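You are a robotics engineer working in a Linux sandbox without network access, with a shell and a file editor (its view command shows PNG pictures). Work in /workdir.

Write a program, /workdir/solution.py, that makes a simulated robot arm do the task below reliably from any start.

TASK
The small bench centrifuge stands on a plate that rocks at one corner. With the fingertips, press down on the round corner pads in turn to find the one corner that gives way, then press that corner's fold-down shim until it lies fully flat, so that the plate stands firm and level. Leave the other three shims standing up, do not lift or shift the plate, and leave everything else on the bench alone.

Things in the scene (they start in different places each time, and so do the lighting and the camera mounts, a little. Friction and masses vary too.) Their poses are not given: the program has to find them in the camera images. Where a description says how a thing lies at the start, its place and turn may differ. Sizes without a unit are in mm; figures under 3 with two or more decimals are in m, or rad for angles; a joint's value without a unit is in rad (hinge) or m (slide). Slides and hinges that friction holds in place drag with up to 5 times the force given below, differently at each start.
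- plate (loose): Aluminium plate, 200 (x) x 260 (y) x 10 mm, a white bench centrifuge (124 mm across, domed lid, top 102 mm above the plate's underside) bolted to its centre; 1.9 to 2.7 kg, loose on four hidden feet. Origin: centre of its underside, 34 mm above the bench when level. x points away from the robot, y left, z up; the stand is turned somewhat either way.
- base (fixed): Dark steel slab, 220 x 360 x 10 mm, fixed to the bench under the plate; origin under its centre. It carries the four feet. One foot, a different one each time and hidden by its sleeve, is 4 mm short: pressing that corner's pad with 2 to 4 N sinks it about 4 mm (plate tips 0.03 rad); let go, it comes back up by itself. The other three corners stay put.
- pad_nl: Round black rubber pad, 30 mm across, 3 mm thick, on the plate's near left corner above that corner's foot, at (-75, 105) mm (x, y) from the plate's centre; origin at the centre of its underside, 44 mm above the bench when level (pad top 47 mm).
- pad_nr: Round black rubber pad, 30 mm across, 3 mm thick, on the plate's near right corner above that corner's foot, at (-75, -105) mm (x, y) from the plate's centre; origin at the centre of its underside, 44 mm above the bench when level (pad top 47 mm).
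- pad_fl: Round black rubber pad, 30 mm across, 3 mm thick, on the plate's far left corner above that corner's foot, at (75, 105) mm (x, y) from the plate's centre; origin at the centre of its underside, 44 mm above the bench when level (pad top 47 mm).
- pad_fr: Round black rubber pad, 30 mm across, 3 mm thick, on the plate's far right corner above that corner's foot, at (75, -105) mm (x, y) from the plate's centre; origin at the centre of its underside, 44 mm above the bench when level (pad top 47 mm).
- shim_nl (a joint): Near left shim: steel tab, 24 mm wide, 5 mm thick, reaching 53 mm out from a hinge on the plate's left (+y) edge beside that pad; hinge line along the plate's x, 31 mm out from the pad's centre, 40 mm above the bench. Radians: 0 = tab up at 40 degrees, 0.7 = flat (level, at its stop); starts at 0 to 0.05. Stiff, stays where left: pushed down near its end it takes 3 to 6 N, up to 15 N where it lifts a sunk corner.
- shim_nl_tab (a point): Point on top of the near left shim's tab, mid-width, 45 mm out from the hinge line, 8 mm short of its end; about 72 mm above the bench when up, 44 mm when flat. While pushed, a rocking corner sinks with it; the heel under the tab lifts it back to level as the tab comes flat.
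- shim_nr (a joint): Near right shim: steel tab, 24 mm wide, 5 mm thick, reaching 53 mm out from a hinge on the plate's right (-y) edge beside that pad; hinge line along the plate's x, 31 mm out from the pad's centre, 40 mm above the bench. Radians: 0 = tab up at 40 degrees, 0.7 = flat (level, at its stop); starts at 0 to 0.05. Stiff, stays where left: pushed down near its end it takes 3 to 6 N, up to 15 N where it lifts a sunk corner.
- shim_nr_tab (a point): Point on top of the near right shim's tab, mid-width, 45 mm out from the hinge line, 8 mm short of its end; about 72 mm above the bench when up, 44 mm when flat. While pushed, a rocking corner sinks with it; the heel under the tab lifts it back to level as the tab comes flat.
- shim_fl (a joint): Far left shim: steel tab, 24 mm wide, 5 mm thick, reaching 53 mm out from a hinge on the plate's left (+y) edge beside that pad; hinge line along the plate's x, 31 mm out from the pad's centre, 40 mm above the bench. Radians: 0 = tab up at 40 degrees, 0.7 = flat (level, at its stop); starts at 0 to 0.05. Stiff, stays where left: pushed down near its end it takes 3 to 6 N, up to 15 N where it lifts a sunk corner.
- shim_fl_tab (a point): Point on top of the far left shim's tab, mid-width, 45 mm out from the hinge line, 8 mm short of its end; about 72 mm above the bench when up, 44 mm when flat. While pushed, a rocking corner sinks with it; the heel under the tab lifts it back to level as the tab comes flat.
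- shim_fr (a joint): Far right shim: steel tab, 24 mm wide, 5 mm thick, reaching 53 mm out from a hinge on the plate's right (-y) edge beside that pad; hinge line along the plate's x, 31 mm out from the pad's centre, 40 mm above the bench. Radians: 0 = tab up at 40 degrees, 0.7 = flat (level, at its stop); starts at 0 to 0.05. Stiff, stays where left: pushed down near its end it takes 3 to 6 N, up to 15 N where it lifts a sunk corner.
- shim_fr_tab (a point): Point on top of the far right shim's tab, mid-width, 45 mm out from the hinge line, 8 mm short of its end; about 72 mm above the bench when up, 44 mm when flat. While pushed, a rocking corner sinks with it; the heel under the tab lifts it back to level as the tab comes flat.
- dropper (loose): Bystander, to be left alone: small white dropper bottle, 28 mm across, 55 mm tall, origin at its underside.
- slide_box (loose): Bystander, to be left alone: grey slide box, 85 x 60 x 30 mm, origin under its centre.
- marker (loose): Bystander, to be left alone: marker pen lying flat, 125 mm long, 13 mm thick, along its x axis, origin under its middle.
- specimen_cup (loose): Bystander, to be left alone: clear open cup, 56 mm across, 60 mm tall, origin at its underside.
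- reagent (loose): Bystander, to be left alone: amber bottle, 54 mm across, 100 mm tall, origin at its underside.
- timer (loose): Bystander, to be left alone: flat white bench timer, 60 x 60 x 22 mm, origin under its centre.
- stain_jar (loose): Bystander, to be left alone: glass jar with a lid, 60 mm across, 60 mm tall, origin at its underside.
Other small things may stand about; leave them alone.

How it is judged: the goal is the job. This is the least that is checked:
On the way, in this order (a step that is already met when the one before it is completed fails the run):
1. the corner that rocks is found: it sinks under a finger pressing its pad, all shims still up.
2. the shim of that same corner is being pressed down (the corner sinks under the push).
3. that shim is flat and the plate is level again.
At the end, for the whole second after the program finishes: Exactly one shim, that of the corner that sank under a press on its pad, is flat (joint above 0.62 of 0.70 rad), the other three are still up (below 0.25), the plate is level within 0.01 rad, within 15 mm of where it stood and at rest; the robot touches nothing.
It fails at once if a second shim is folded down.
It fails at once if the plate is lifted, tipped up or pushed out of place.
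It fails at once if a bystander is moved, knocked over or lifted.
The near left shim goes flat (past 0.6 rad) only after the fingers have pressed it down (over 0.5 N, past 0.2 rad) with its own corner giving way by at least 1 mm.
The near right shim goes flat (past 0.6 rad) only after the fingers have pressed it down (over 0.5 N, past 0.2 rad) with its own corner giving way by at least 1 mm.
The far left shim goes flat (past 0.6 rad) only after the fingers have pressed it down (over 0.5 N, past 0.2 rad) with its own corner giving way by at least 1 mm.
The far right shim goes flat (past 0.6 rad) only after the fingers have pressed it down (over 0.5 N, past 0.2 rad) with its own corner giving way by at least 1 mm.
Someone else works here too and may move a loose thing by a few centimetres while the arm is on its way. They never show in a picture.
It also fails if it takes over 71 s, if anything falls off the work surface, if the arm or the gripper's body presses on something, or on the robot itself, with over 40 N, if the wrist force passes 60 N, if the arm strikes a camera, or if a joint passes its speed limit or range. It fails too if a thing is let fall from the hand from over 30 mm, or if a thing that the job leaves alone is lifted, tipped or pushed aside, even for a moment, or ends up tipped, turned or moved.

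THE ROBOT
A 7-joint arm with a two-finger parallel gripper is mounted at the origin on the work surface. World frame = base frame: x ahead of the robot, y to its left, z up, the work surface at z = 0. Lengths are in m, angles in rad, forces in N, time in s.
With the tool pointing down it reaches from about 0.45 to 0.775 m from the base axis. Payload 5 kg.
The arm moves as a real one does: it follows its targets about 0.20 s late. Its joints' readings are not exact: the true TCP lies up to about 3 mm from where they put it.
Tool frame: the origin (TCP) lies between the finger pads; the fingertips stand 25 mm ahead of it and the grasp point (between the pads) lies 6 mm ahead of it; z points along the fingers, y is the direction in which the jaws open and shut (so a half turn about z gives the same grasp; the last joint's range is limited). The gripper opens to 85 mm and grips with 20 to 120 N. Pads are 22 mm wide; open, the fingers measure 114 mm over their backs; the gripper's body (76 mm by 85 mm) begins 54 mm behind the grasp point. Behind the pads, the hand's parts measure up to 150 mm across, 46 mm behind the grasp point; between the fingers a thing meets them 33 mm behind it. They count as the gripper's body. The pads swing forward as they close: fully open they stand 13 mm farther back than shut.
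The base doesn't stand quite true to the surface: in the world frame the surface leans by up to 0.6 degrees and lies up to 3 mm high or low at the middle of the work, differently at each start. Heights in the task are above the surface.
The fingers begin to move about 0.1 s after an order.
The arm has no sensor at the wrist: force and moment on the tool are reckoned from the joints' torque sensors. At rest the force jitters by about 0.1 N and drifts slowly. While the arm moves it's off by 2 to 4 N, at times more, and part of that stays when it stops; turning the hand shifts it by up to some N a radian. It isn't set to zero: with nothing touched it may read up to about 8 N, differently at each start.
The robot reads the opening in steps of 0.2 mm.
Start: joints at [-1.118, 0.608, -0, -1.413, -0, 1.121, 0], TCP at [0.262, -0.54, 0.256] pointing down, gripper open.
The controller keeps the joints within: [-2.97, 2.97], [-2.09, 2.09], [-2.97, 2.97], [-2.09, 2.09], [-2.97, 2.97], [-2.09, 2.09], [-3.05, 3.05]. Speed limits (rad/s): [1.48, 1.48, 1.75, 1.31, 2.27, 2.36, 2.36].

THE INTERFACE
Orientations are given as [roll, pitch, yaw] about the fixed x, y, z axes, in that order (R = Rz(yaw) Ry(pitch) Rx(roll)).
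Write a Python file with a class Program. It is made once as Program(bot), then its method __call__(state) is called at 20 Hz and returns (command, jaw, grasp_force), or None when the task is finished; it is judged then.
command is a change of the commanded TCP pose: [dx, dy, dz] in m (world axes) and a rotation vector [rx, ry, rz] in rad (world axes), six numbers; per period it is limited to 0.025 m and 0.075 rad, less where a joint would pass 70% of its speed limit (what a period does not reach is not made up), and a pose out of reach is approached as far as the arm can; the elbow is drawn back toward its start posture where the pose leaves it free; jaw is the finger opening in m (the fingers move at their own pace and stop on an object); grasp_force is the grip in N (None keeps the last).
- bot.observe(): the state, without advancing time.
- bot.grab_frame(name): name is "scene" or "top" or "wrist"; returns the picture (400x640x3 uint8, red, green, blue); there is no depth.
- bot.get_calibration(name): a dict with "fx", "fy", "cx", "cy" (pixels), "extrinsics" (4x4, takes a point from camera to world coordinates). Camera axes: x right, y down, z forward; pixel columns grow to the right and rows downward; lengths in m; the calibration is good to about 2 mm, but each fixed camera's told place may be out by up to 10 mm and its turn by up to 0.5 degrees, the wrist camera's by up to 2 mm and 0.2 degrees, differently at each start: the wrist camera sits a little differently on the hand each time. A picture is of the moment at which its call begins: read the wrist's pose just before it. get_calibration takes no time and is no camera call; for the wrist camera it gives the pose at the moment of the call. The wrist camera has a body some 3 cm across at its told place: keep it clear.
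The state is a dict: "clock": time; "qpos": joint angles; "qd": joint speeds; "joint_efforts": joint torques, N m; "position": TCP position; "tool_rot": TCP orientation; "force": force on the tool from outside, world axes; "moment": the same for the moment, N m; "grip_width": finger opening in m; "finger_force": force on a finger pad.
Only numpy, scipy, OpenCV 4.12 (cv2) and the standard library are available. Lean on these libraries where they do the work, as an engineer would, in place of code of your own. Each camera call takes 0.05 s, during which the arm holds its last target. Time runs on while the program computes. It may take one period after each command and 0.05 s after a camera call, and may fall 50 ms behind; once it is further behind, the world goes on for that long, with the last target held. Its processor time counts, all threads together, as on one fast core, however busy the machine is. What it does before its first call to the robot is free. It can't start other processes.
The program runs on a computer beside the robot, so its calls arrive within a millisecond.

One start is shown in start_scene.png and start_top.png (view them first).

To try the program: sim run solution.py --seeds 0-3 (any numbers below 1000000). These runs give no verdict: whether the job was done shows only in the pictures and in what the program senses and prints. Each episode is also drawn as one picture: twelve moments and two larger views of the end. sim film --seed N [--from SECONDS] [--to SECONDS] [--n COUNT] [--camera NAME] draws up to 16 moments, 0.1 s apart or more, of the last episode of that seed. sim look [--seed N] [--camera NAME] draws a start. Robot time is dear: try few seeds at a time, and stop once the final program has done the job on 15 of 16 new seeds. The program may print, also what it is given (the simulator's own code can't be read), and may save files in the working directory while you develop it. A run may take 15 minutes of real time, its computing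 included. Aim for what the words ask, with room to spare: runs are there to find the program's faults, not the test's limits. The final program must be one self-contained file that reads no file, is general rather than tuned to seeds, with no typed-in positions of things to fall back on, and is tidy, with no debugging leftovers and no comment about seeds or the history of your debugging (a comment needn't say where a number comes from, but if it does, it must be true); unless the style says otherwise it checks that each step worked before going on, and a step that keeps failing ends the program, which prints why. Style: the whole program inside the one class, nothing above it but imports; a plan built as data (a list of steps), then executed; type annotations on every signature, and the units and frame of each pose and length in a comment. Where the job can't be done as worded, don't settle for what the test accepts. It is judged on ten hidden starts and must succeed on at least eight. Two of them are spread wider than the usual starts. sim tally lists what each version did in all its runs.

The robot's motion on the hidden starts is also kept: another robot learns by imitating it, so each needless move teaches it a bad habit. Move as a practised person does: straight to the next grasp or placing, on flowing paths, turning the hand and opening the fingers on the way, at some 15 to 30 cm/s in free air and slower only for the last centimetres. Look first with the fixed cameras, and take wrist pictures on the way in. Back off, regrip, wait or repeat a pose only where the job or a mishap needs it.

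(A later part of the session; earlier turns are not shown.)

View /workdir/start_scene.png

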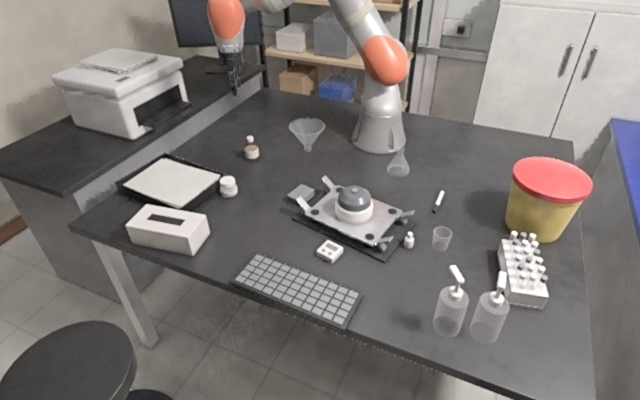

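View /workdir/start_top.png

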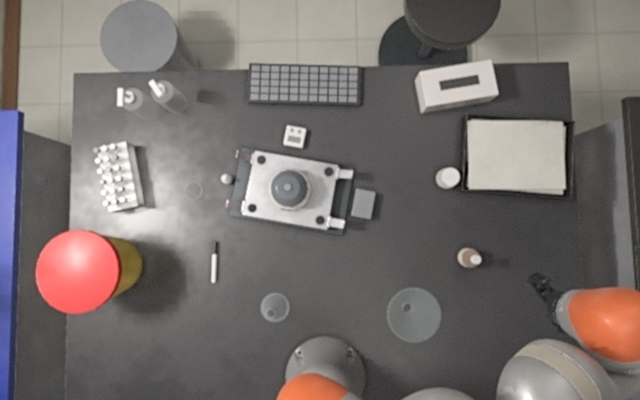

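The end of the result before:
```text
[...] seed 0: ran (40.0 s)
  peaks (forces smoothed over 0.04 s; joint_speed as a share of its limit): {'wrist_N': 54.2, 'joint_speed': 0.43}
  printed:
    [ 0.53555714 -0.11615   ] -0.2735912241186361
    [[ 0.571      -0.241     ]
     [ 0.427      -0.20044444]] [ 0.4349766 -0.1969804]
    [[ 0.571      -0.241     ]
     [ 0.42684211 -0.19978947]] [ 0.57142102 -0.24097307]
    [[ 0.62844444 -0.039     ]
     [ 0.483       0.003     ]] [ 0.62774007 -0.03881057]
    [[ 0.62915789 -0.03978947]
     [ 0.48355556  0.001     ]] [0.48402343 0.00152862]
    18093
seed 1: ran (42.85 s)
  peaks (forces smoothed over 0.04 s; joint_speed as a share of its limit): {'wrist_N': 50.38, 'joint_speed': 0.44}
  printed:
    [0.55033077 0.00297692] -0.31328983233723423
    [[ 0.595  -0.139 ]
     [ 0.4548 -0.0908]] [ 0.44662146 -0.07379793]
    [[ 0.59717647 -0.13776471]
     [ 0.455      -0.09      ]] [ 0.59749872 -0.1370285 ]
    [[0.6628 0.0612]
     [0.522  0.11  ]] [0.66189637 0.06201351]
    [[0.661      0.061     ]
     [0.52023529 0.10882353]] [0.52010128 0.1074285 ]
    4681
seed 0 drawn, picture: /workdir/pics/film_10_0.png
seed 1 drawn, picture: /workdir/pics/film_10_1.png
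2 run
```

```bash
cd /workdir; python3 -c "import matplotlib; print(1)"; python3 -c "
import pickle,numpy as np,cv2
np.set_printoptions(precision=2,suppress=True,linewidth=200)
for f in ('18093','4681'):
  L,P=pickle.load(open(f'd/e{f}.pkl','rb'))
  im=np.full((1200,1600,3),255,np.uint8)
  for k in range(4):
    R=[(p,s) for t,p,s in L if t==f'press{k}']
    o=(k%2)*800,(k//2)*600
    for j in range(-5,50,5): cv2.line(im,(o[0],o[1]+500-j*10),(o[0]+780,o[1]+500-j*10),(220,220,220))
    for z in range(66,88,2): x=o[0]+int((88-z)*35);cv2.line(im,(x,o[1]),(x,o[1]+560),(220,220,220));cv2.putText(im,str(z),(x,o[1]+580),0,.5,(0,0,0))
    for a,col in((2,(0,0,0)),(0,(0,0,255)),(1,(0,160,0))):
      pts=np.array([(o[0]+(88-s['position'][2]*1e3)*35,o[1]+500-s['force'][a]*10) for p,s in R]).astype(np.int32)
      cv2.polylines(im,[pts],False,col)
      for q in pts:cv2.circle(im,tuple(map(int,q)),2,col,-1)
  cv2.imwrite(f'd/p{f}.png',im)
  if f=='18093':
    for t,p,s in L:
      if t=='press0':print(round(s['clock'],2),p*1e3,s['position']*1e3,s['force'],s['grip_width'])
    W=[p for p in P if p[1]=='wrist'];print(len(W))
    sel=[W[i] for i in (2,3,4,5,6,7,8,9,10,17,18,19)]
    cv2.imwrite('d/w.png',np.vstack([np.hstack([p[4][...,::-1] for p in sel[i:i+3]]) for i in (0,3,6,9)]))
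"
```

View /workdir/d/p18093.png

View /workdir/d/p4681.png

View /workdir/d/w.png

```text
5.35 [ 427.   -200.44   87.  ] [ 427.5  -200.27   93.6 ] [ 4.48 -1.06 -2.84] 0.0
5.4 [ 427.   -200.44   87.  ] [ 427.3  -200.32   91.33] [ 4.52 -1.13 -3.15] 0.0
5.45 [ 427.   -200.44   87.  ] [ 427.18 -200.35   89.78] [ 4.55 -1.73 -2.44] 0.0
5.5 [ 427.   -200.44   87.  ] [ 427.1  -200.38   88.76] [ 4.54 -1.72 -2.89] 0.0
5.55 [ 427.   -200.44   87.  ] [ 427.05 -200.4    88.11] [ 4.85 -1.8  -2.28] 0.0
5.6 [ 427.   -200.44   87.  ] [ 427.03 -200.42   87.69] [ 4.46 -1.93 -2.6 ] 0.0
5.75 [ 427.   -200.44   86.7 ] [ 427.   -200.44   87.17] [ 4.82 -1.87 -2.51] 0.0
5.8 [ 427.   -200.44   86.4 ] [ 427.   -200.44   87.07] [ 4.63 -1.68 -2.52] 0.0
5.85 [ 427.   -200.44   86.1 ] [ 427.   -200.45   86.93] [ 4.78 -1.69 -2.53] 0.0
5.9 [ 427.   -200.44   85.8 ] [ 427.   -200.46   86.74] [ 4.79 -1.79 -2.41] 0.0
5.95 [ 427.   -200.44   85.5 ] [ 427.   -200.45   86.52] [ 5.04 -1.95 -2.68] 0.0
6.0 [ 427.   -200.44   85.2 ] [ 427.01 -200.43   86.26] [ 5.19 -1.71 -2.33] 0.0
6.05 [ 427.   -200.44   84.9 ] [ 427.01 -200.43   85.99] [ 4.74 -1.77 -2.46] 0.0
6.1 [ 427.   -200.44   84.6 ] [ 427.   -200.44   85.71] [ 4.89 -1.18 -2.69] 0.0
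6.15 [ 427.   -200.44   84.3 ] [ 427.   -200.44   85.43] [ 5.18 -1.51 -2.92] 0.0
6.2 [ 427.   -200.44   84.  ] [ 427.   -200.44   85.13] [ 5.19 -1.47 -2.7 ] 0.0
6.3 [ 427.   -200.44   83.7 ] [ 427.   -200.44   84.58] [ 5.08 -1.45 -3.07] 0.0
6.35 [ 427.   -200.44   83.4 ] [ 427.   -200.44   84.35] [ 5.32 -1.26 -2.79] 0.0
6.4 [ 427.   -200.44   83.1 ] [ 427.   -200.44   84.11] [ 5.27 -1.58 -2.88] 0.0
6.45 [ 427.   -200.44   82.8 ] [ 427.   -200.44   83.86] [ 5.2  -1.33 -2.76] 0.0
6.5 [ 427.   -200.44   82.5 ] [ 427.   -200.44   83.59] [ 5.3  -1.26 -2.61] 0.0
6.55 [ 427.   -200.44   82.2 ] [ 427.   -200.44   83.31] [ 5.18 -1.49 -2.68] 0.0
6.6 [ 427.   -200.44   81.9 ] [ 427.   -200.44   83.02] [ 5.23 -1.51 -2.56] 0.0
6.65 [ 427.   -200.44   81.6 ] [ 427.   -200.45   82.73] [ 5.1  -1.33 -2.85] 0.0
6.7 [ 427.   -200.44   81.3 ] [ 427.   -200.44   82.44] [ 5.22 -0.96 -2.7 ] 0.0
6.75 [ 427.   -200.44   81.  ] [ 427.   -200.44   82.14] [ 5.28 -0.81 -2.51] 0.0
6.85 [ 427.   -200.44   80.7 ] [ 426.99 -200.44   81.58] [ 5.05 -0.91 -2.92] 0.0
6.9 [ 427.   -200.44   80.4 ] [ 426.99 -200.44   81.35] [ 4.66 -0.97 -2.53] 0.0
6.95 [ 427.   -200.44   80.1 ] [ 426.99 -200.45   81.11] [ 4.67 -0.71 -2.61] 0.0
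7.0 [ 427.   -200.44   79.8 ] [ 426.99 -200.46   80.86] [ 4.6  -0.46 -2.86] 0.0
7.05 [ 427.   -200.44   79.5 ] [ 427.   -200.45   80.59] [ 4.71 -1.02 -2.85] 0.0
7.1 [ 427.   -200.44   79.2 ] [ 427.   -200.44   80.31] [ 4.53 -0.47 -2.94] 0.0
7.15 [ 427.   -200.44   78.9 ] [ 427.   -200.43   80.02] [ 4.37 -0.72 -2.85] 0.0
7.2 [ 427.   -200.44   78.6 ] [ 427.   -200.44   79.73] [ 4.76 -0.21 -2.98] 0.0
7.25 [ 427.   -200.44   78.3 ] [ 427.   -200.44   79.44] [ 4.78 -0.58 -3.23] 0.0
7.3 [ 427.   -200.44   78.  ] [ 427.   -200.44   79.14] [ 4.99 -0.65 -2.96] 0.0
7.4 [ 427.   -200.44   77.7 ] [ 426.99 -200.45   78.58] [ 5.   -0.9  -2.98] 0.0
7.45 [ 427.   -200.44   77.4 ] [ 426.99 -200.44   78.35] [ 5.26 -1.12 -3.1 ] 0.0
7.5 [ 427.   -200.44   77.1 ] [ 426.99 -200.45   78.11] [ 5.33 -1.02 -2.98] 0.0
7.55 [ 427.   -200.44   76.8 ] [ 427.   -200.45   77.86] [ 5.27 -0.65 -2.82] 0.0
7.6 [ 427.   -200.44   76.5 ] [ 426.99 -200.45   77.59] [ 5.5  -0.69 -3.09] 0.0
7.65 [ 427.   -200.44   76.2 ] [ 426.99 -200.45   77.31] [ 5.66 -0.67 -3.05] 0.0
7.7 [ 427.   -200.44   75.9 ] [ 426.99 -200.45   77.02] [ 5.64 -0.49 -3.2 ] 0.0
7.75 [ 427.   -200.44   75.6 ] [ 427.   -200.44   76.73] [ 5.72 -0.3  -3.5 ] 0.0
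7.8 [ 427.   -200.44   75.3 ] [ 427.   -200.43   76.44] [ 5.99 -0.08 -3.35] 0.0
7.85 [ 427.   -200.44   75.  ] [ 427.   -200.42   76.14] [ 5.92 -0.35 -3.32] 0.0
7.95 [ 427.   -200.44   74.7 ] [ 427.   -200.43   75.58] [ 6.1  -0.2  -3.26] 0.0
8.0 [ 427.   -200.44   74.4 ] [ 426.99 -200.44   75.35] [ 5.99 -0.21 -3.11] 0.0
8.05 [ 427.   -200.44   74.1 ] [ 426.99 -200.44   75.11] [ 6.28  0.01 -3.28] 0.0
8.1 [ 427.   -200.44   73.8 ] [ 427.   -200.44   74.86] [ 6.47  0.2  -3.02] 0.0
8.15 [ 427.   -200.44   73.5 ] [ 427.   -200.44   74.59] [ 6.25  0.07 -3.01] 0.0
8.2 [ 427.   -200.44   73.2 ] [ 427.   -200.44   74.31] [ 6.34 -0.3  -3.11] 0.0
8.25 [ 427.   -200.44   72.9 ] [ 426.99 -200.44   74.02] [ 5.96 -0.49 -2.64] 0.0
8.3 [ 427.   -200.44   72.6 ] [ 427.   -200.44   73.73] [ 6.08 -0.28 -2.85] 0.0
8.35 [ 427.   -200.44   72.3 ] [ 427.   -200.44   73.44] [ 5.8  -0.62 -2.34] 0.0
8.4 [ 427.   -200.44   72.  ] [ 427.   -200.44   73.15] [ 4.91 -0.27  4.08] 0.0
8.5 [ 427.   -200.44   71.7 ] [ 427.08 -200.49   72.88] [ 1.13  1.75 24.96] 0.0
8.55 [ 427.   -200.44   71.7 ] [ 427.1  -200.52   72.78] [-0.9   2.23 32.58] 0.0
8.6 [ 427.   -200.44   71.7 ] [ 427.13 -200.54   72.7 ] [-2.09  2.46 39.09] 0.0
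8.65 [ 427.   -200.44   71.7 ] [ 427.15 -200.56   72.65] [-2.99  2.66 43.22] 0.0
8.7 [ 427.   -200.44   71.7 ] [ 427.16 -200.57   72.61] [-3.58  3.12 45.95] 0.0
8.75 [ 427.   -200.44   71.7 ] [ 427.17 -200.58   72.58] [-4.19  3.18 47.59] 0.0
8.8 [ 427.   -200.44   71.7 ] [ 427.18 -200.57   72.57] [-4.26  3.27 49.06] 0.0
8.85 [ 427.   -200.44   71.7 ] [ 427.18 -200.57   72.56] [-4.31  3.55 49.57] 0.0
8.9 [ 427.   -200.44   71.7 ] [ 427.19 -200.56   72.55] [-4.61  3.76 49.88] 0.0
9.05 [ 427.   -200.44   72.1 ] [ 427.19 -200.57   72.55] [-4.55  3.63 50.19] 0.0
9.1 [ 427.   -200.44   72.5 ] [ 427.16 -200.56   72.58] [-4.37  3.64 47.63] 0.0
9.15 [ 427.   -200.44   72.9 ] [ 427.13 -200.56   72.65] [-3.44  2.87 41.37] 0.0
9.2 [ 427.   -200.44   73.3 ] [ 427.1  -200.55   72.77] [-1.9   2.09 32.59] 0.0
9.25 [ 427.   -200.44   73.7 ] [ 427.06 -200.53   72.91] [-0.15  1.22 22.32] 0.0
9.3 [ 427.   -200.44   74.1 ] [ 427.01 -200.52   73.07] [ 2.11  0.1  10.87] 0.0
9.35 [ 427.   -200.44   74.5 ] [ 426.97 -200.49   73.24] [ 4.93 -0.76 -1.01] 0.0
9.4 [ 427.   -200.44   74.9 ] [ 427.   -200.46   73.48] [ 6.03 -0.49 -2.69] 0.0
9.45 [ 427.   -200.44   75.3 ] [ 427.   -200.45   73.82] [ 5.66 -0.52 -2.73] 0.0
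9.5 [ 427.   -200.44   75.7 ] [ 427.   -200.44   74.19] [ 5.8  -0.63 -3.01] 0.0
9.55 [ 427.   -200.44   76.1 ] [ 426.99 -200.44   74.58] [ 5.82 -0.72 -2.7 ] 0.0
9.6 [ 427.   -200.44   76.5 ] [ 426.99 -200.44   74.98] [ 5.7  -0.89 -2.67] 0.0
9.65 [ 427.   -200.44   76.9 ] [ 427.   -200.44   75.37] [ 5.51 -1.28 -2.53] 0.0
9.7 [ 427.   -200.44   77.3 ] [ 426.99 -200.44   75.77] [ 5.6  -1.45 -2.67] 0.0
9.75 [ 427.   -200.44   77.7 ] [ 426.99 -200.44   76.17] [ 5.51 -1.66 -2.89] 0.0
9.8 [ 427.   -200.44   78.1 ] [ 427.   -200.44   76.57] [ 5.75 -1.38 -2.84] 0.0
9.85 [ 427.   -200.44   78.5 ] [ 427.   -200.44   76.97] [ 6.06 -1.42 -2.32] 0.0
9.9 [ 427.   -200.44   78.9 ] [ 427.   -200.44   77.37] [ 5.64 -1.51 -2.44] 0.0
9.95 [ 427.   -200.44   79.3 ] [ 426.99 -200.44   77.77] [ 5.78 -1.8  -1.96] 0.0
10.0 [ 427.   -200.44   79.7 ] [ 427.   -200.44   78.17] [ 5.6  -2.21 -2.3 ] 0.0
10.05 [ 427.   -200.44   80.1 ] [ 426.99 -200.44   78.57] [ 5.22 -1.83 -2.24] 0.0
10.1 [ 427.   -200.44   80.5 ] [ 426.99 -200.44   78.97] [ 5.44 -1.7  -1.81] 0.0
10.15 [ 427.   -200.44   80.9 ] [ 426.99 -200.44   79.37] [ 5.84 -1.47 -1.96] 0.0
10.2 [ 427.   -200.44   81.3 ] [ 426.99 -200.44   79.77] [ 5.64 -1.76 -2.21] 0.0
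10.25 [ 427.   -200.44   81.7 ] [ 427.   -200.44   80.17] [ 5.6  -1.76 -1.96] 0.0
65
Traceback (most recent call last):
  File "<string>", line 1, in <module>
    import matplotlib; print(1)
    ^^^^^^^^^^^^^^^^^
ModuleNotFoundError: No module named 'matplotlib'
```

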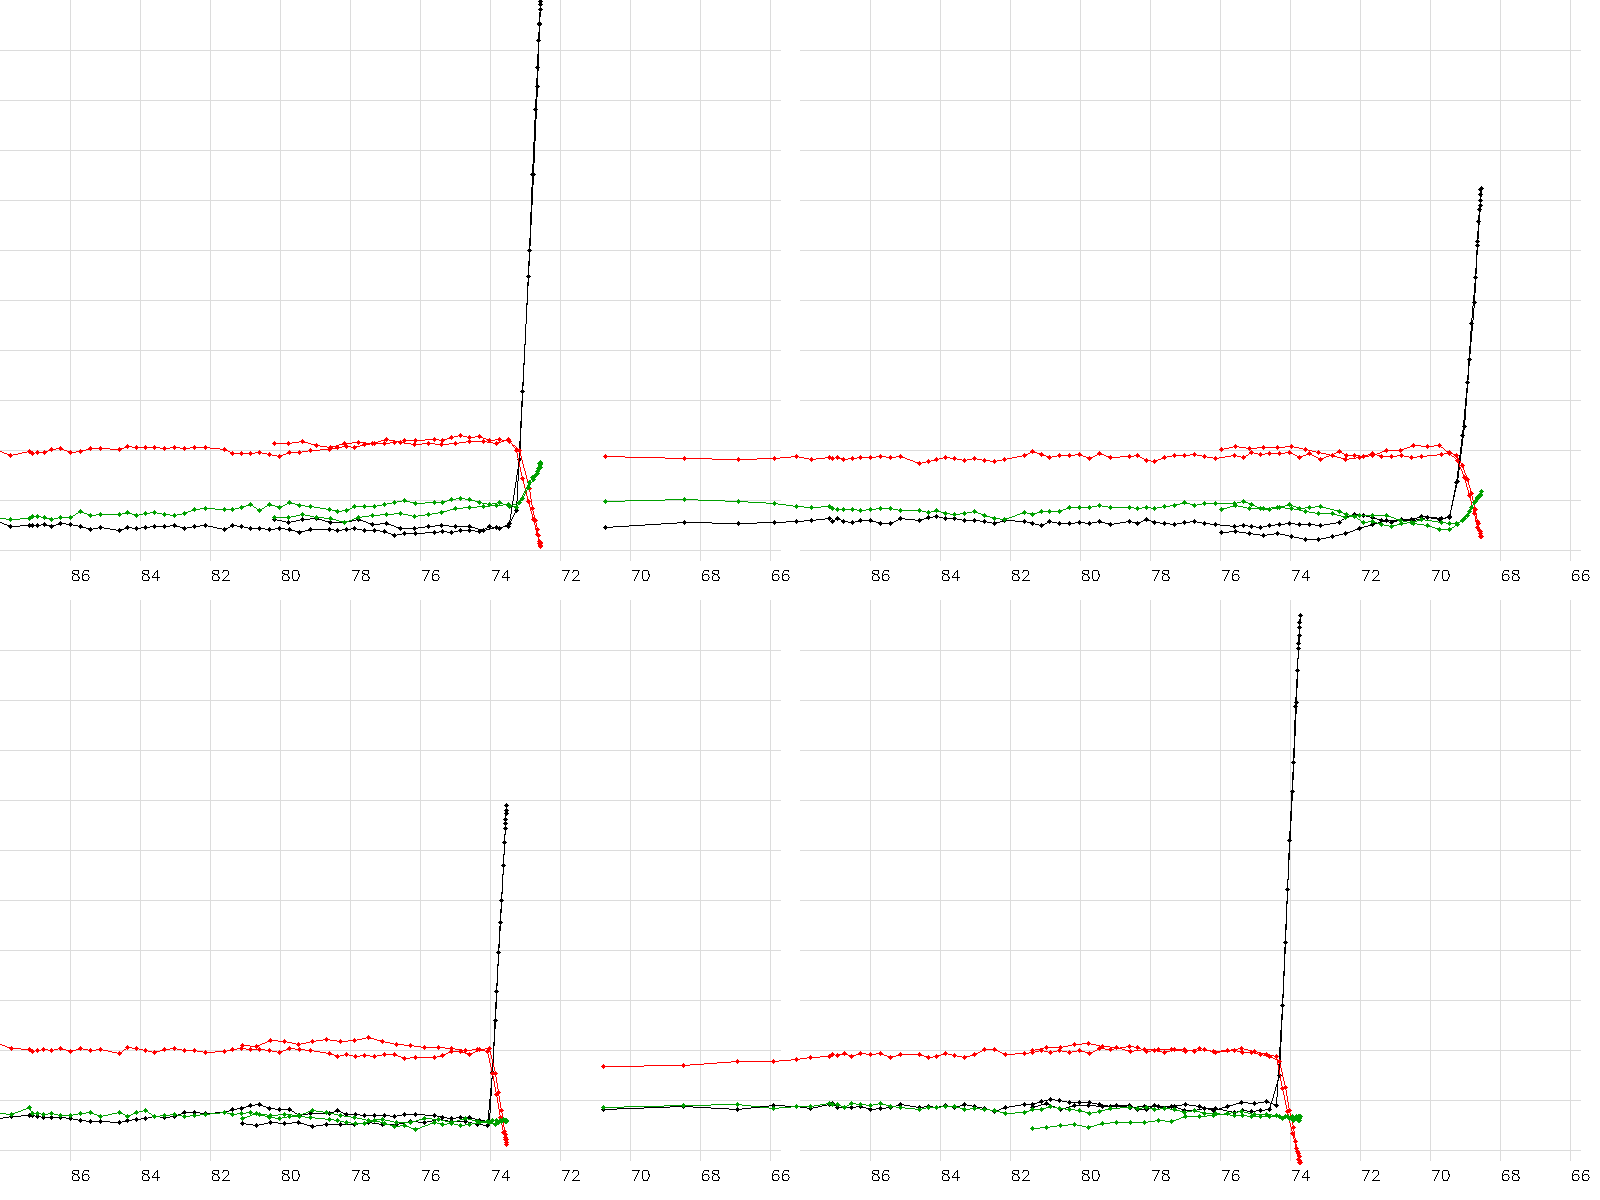

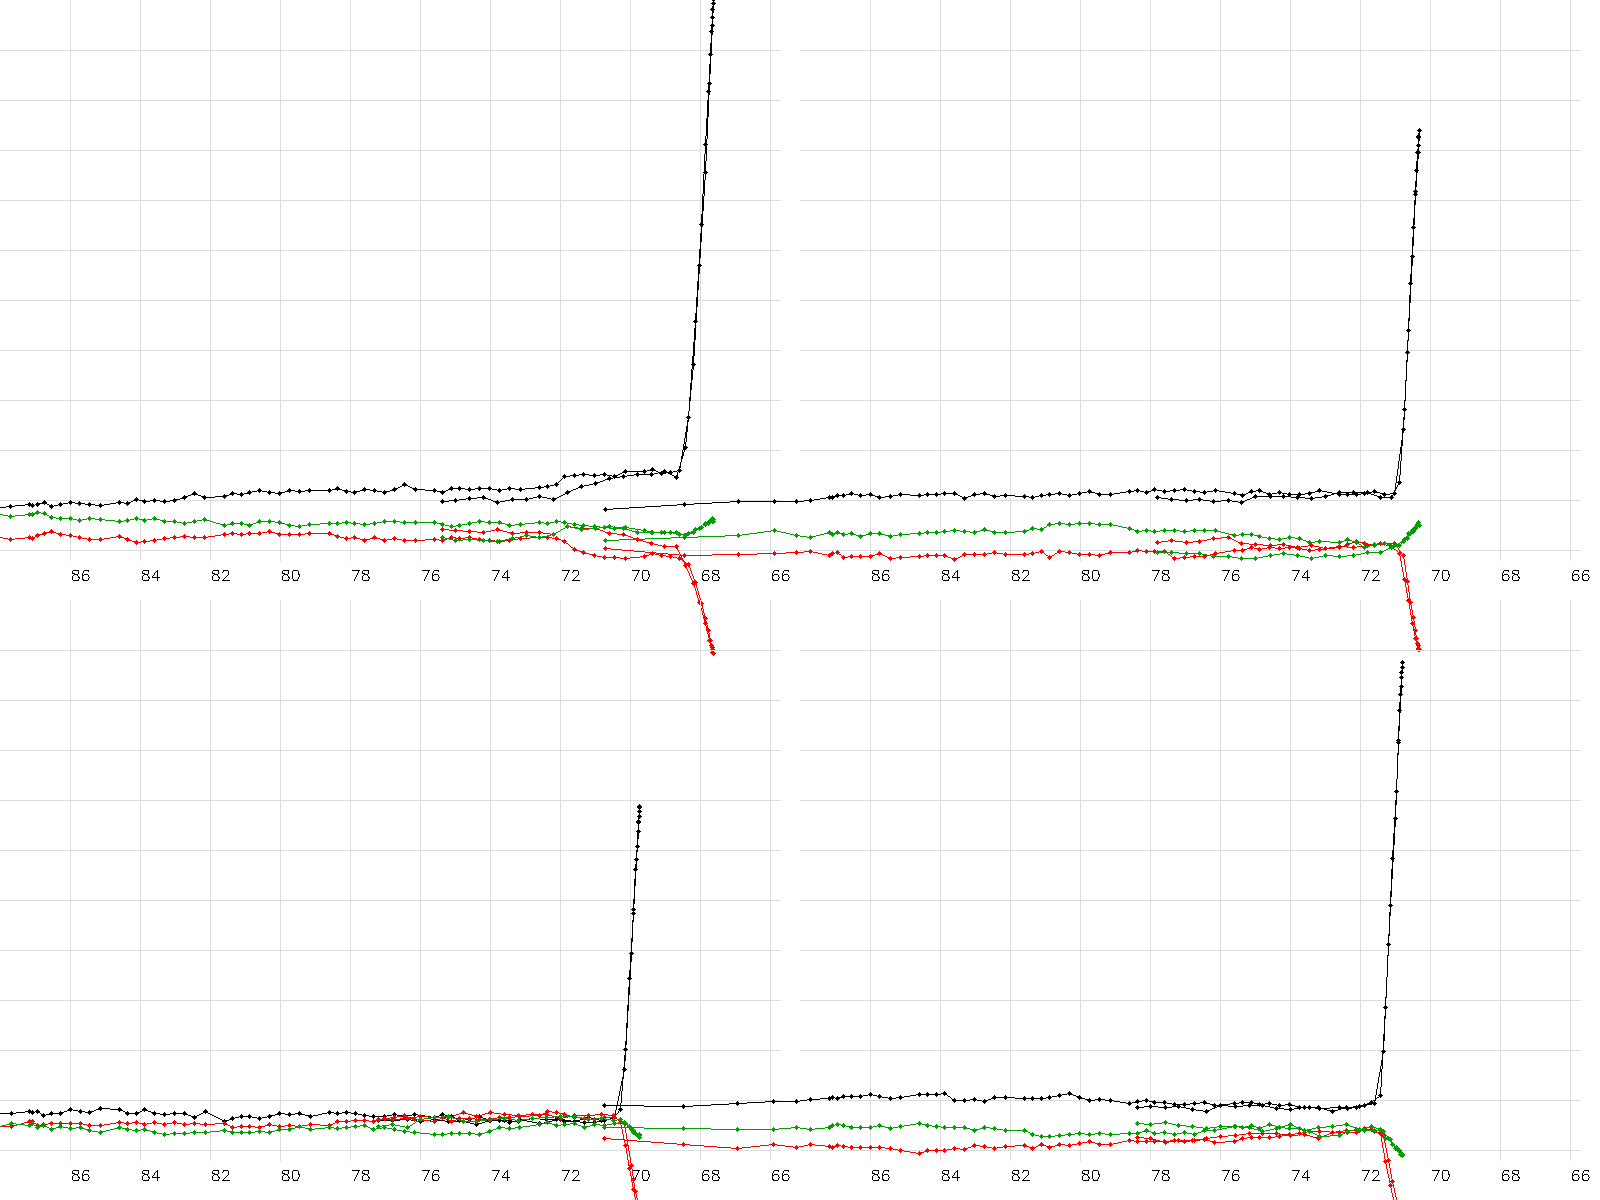

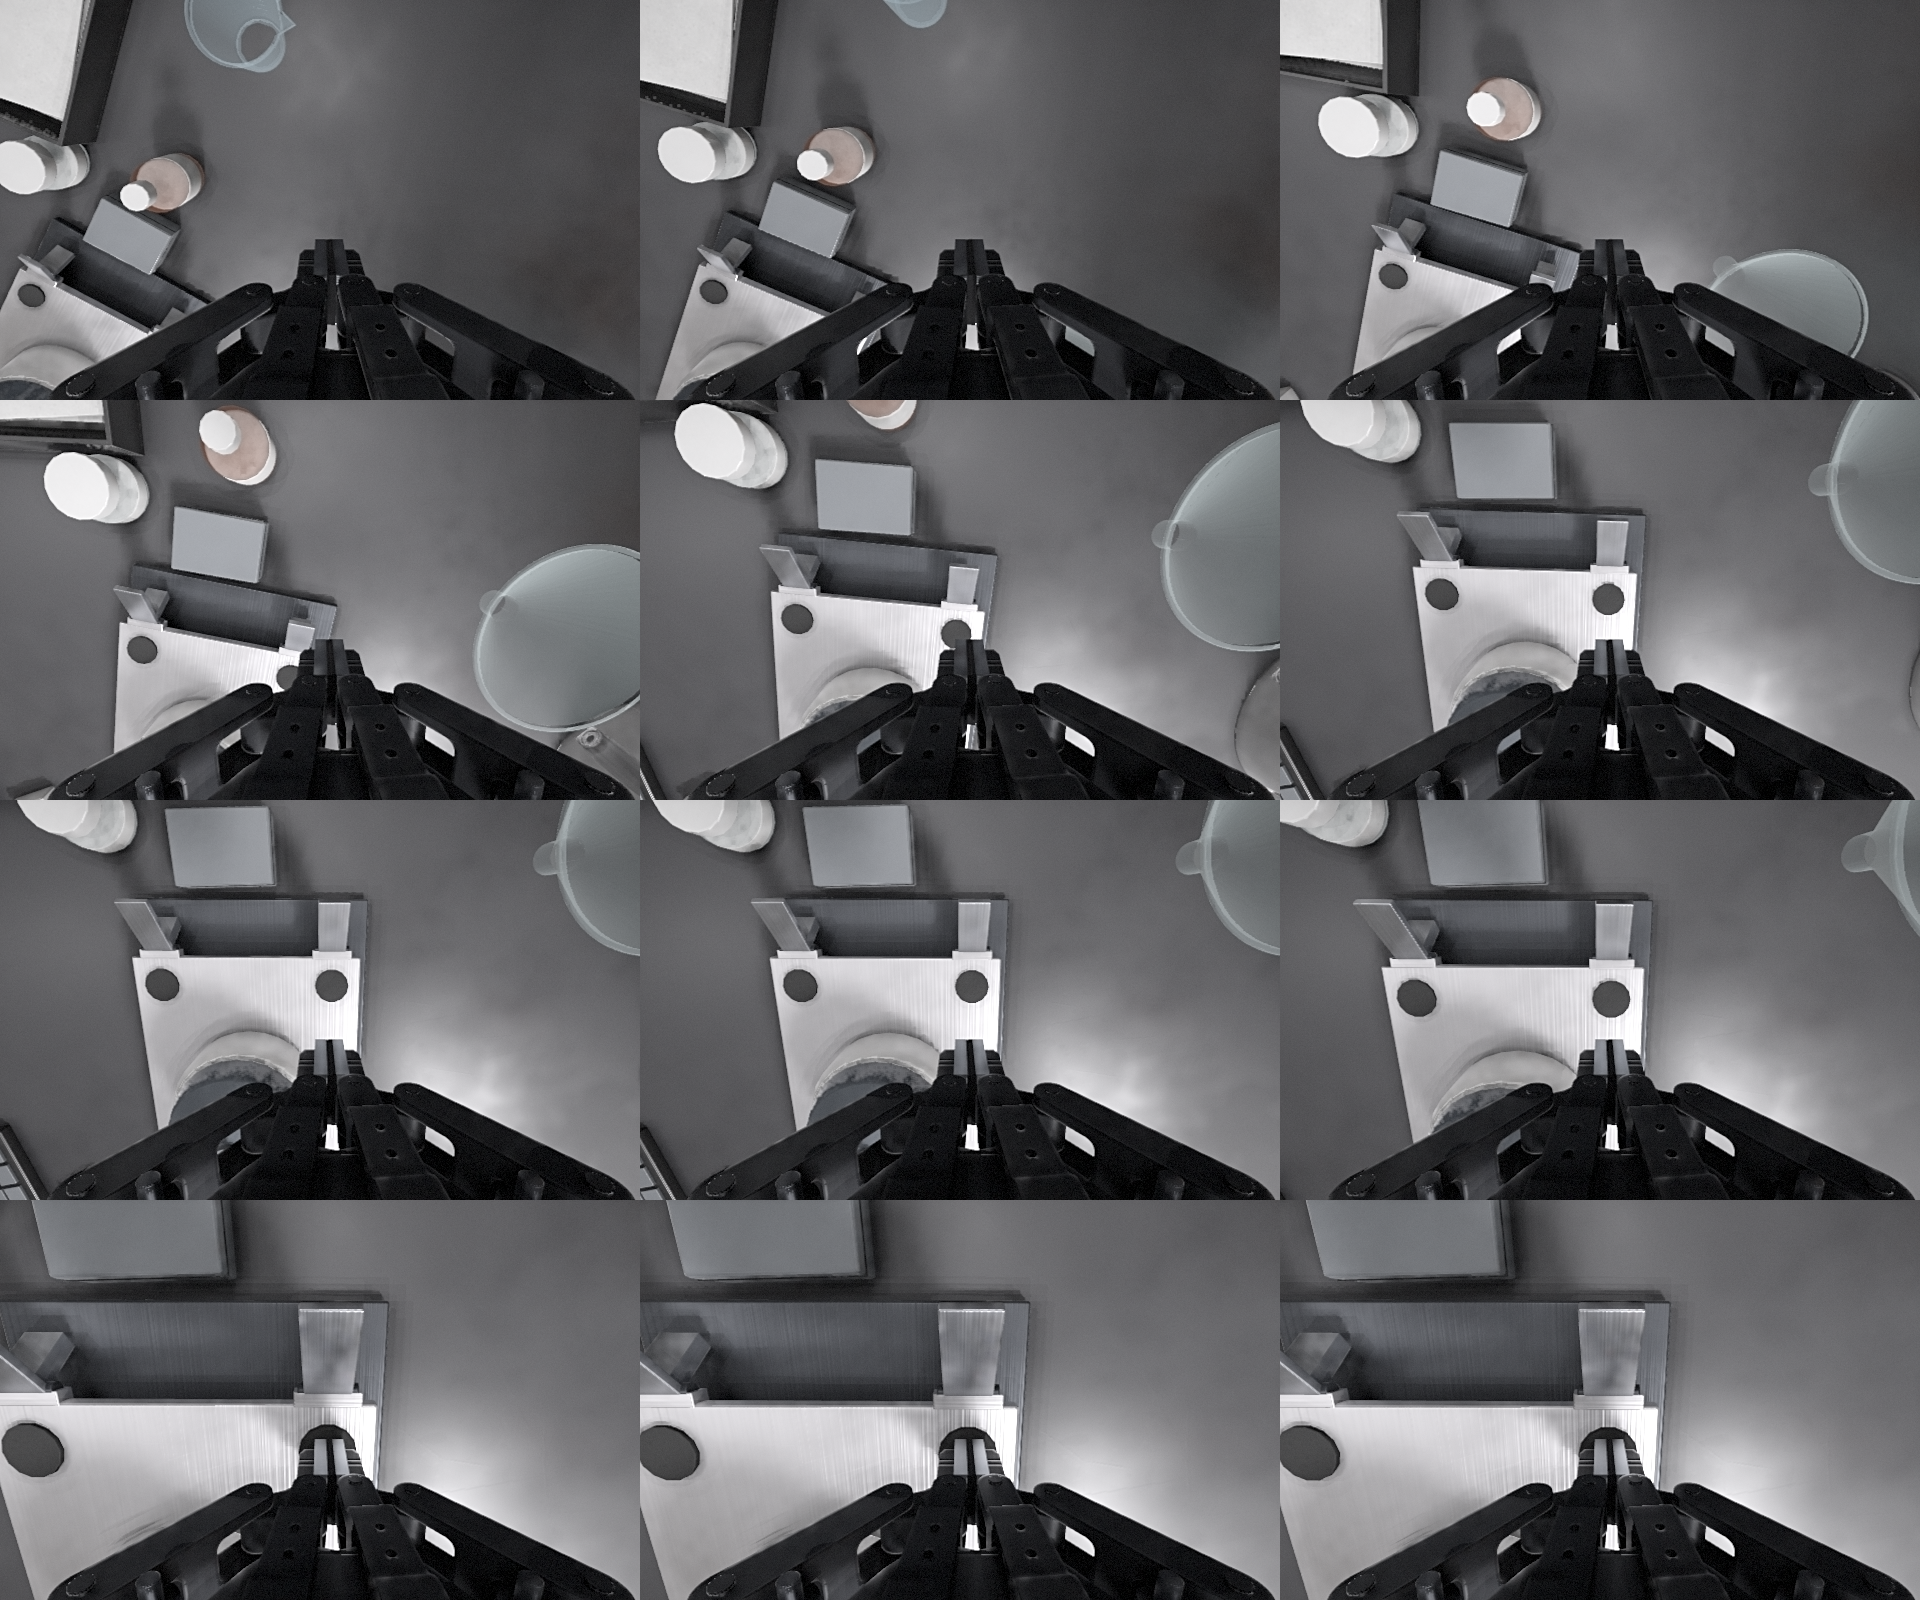

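```bash
cd /workdir; python3 -c "
import pickle,numpy as np,cv2
rows=[]
for f in ('18093','4681'):
  L,P=pickle.load(open(f'd/e{f}.pkl','rb'))
  for k in range(4):
    W=[p for p in P if p[1]=='wrist' and p[0]==f'press{k}']
    print(f,k,[round(p[2]['position'][2]*1e3,1) for p in W])
    rows.append(W[-1][4][...,::-1])
  G=[p for p in P if p[1]=='wrist' and p[0]=='go2']
  rows.append(G[len(G)//2][4][...,::-1]);rows.append(G[-3][4][...,::-1])
cv2.imwrite('d/w.png',np.vstack([np.hstack(rows[i:i+3]) for i in (0,3,6,9)]))
"
```

View /workdir/d/w.png

View /workdir/pics/film_10_0.png

```text
18093 0 [np.float64(87.7), np.float64(87.4), np.float64(85.1), np.float64(82.1), np.float64(79.1), np.float64(76.1), np.float64(73.1), np.float64(72.6)]
18093 1 [np.float64(87.7), np.float64(87.4), np.float64(85.1), np.float64(82.1), np.float64(79.1), np.float64(76.1), np.float64(73.1), np.float64(70.2), np.float64(68.5)]
18093 2 [np.float64(87.7), np.float64(87.4), np.float64(85.1), np.float64(82.1), np.float64(79.1), np.float64(76.1), np.float64(73.5)]
18093 3 [np.float64(87.7), np.float64(87.4), np.float64(85.1), np.float64(82.1), np.float64(79.1), np.float64(76.1), np.float64(73.7)]
4681 0 [np.float64(87.7), np.float64(87.4), np.float64(85.1), np.float64(82.1), np.float64(79.1), np.float64(76.1), np.float64(73.1), np.float64(70.1), np.float64(67.6)]
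4681 1 [np.float64(87.7), np.float64(87.4), np.float64(85.1), np.float64(82.1), np.float64(79.1), np.float64(76.1), np.float64(73.1), np.float64(70.3)]
4681 2 [np.float64(87.7), np.float64(87.4), np.float64(85.1), np.float64(82.1), np.float64(79.1), np.float64(76.1), np.float64(73.1), np.float64(70.2), np.float64(69.7)]
4681 3 [np.float64(87.7), np.float64(87.4), np.float64(85.1), np.float64(82.1), np.float64(79.1), np.float64(76.1), np.float64(73.1), np.float64(70.8)]
```

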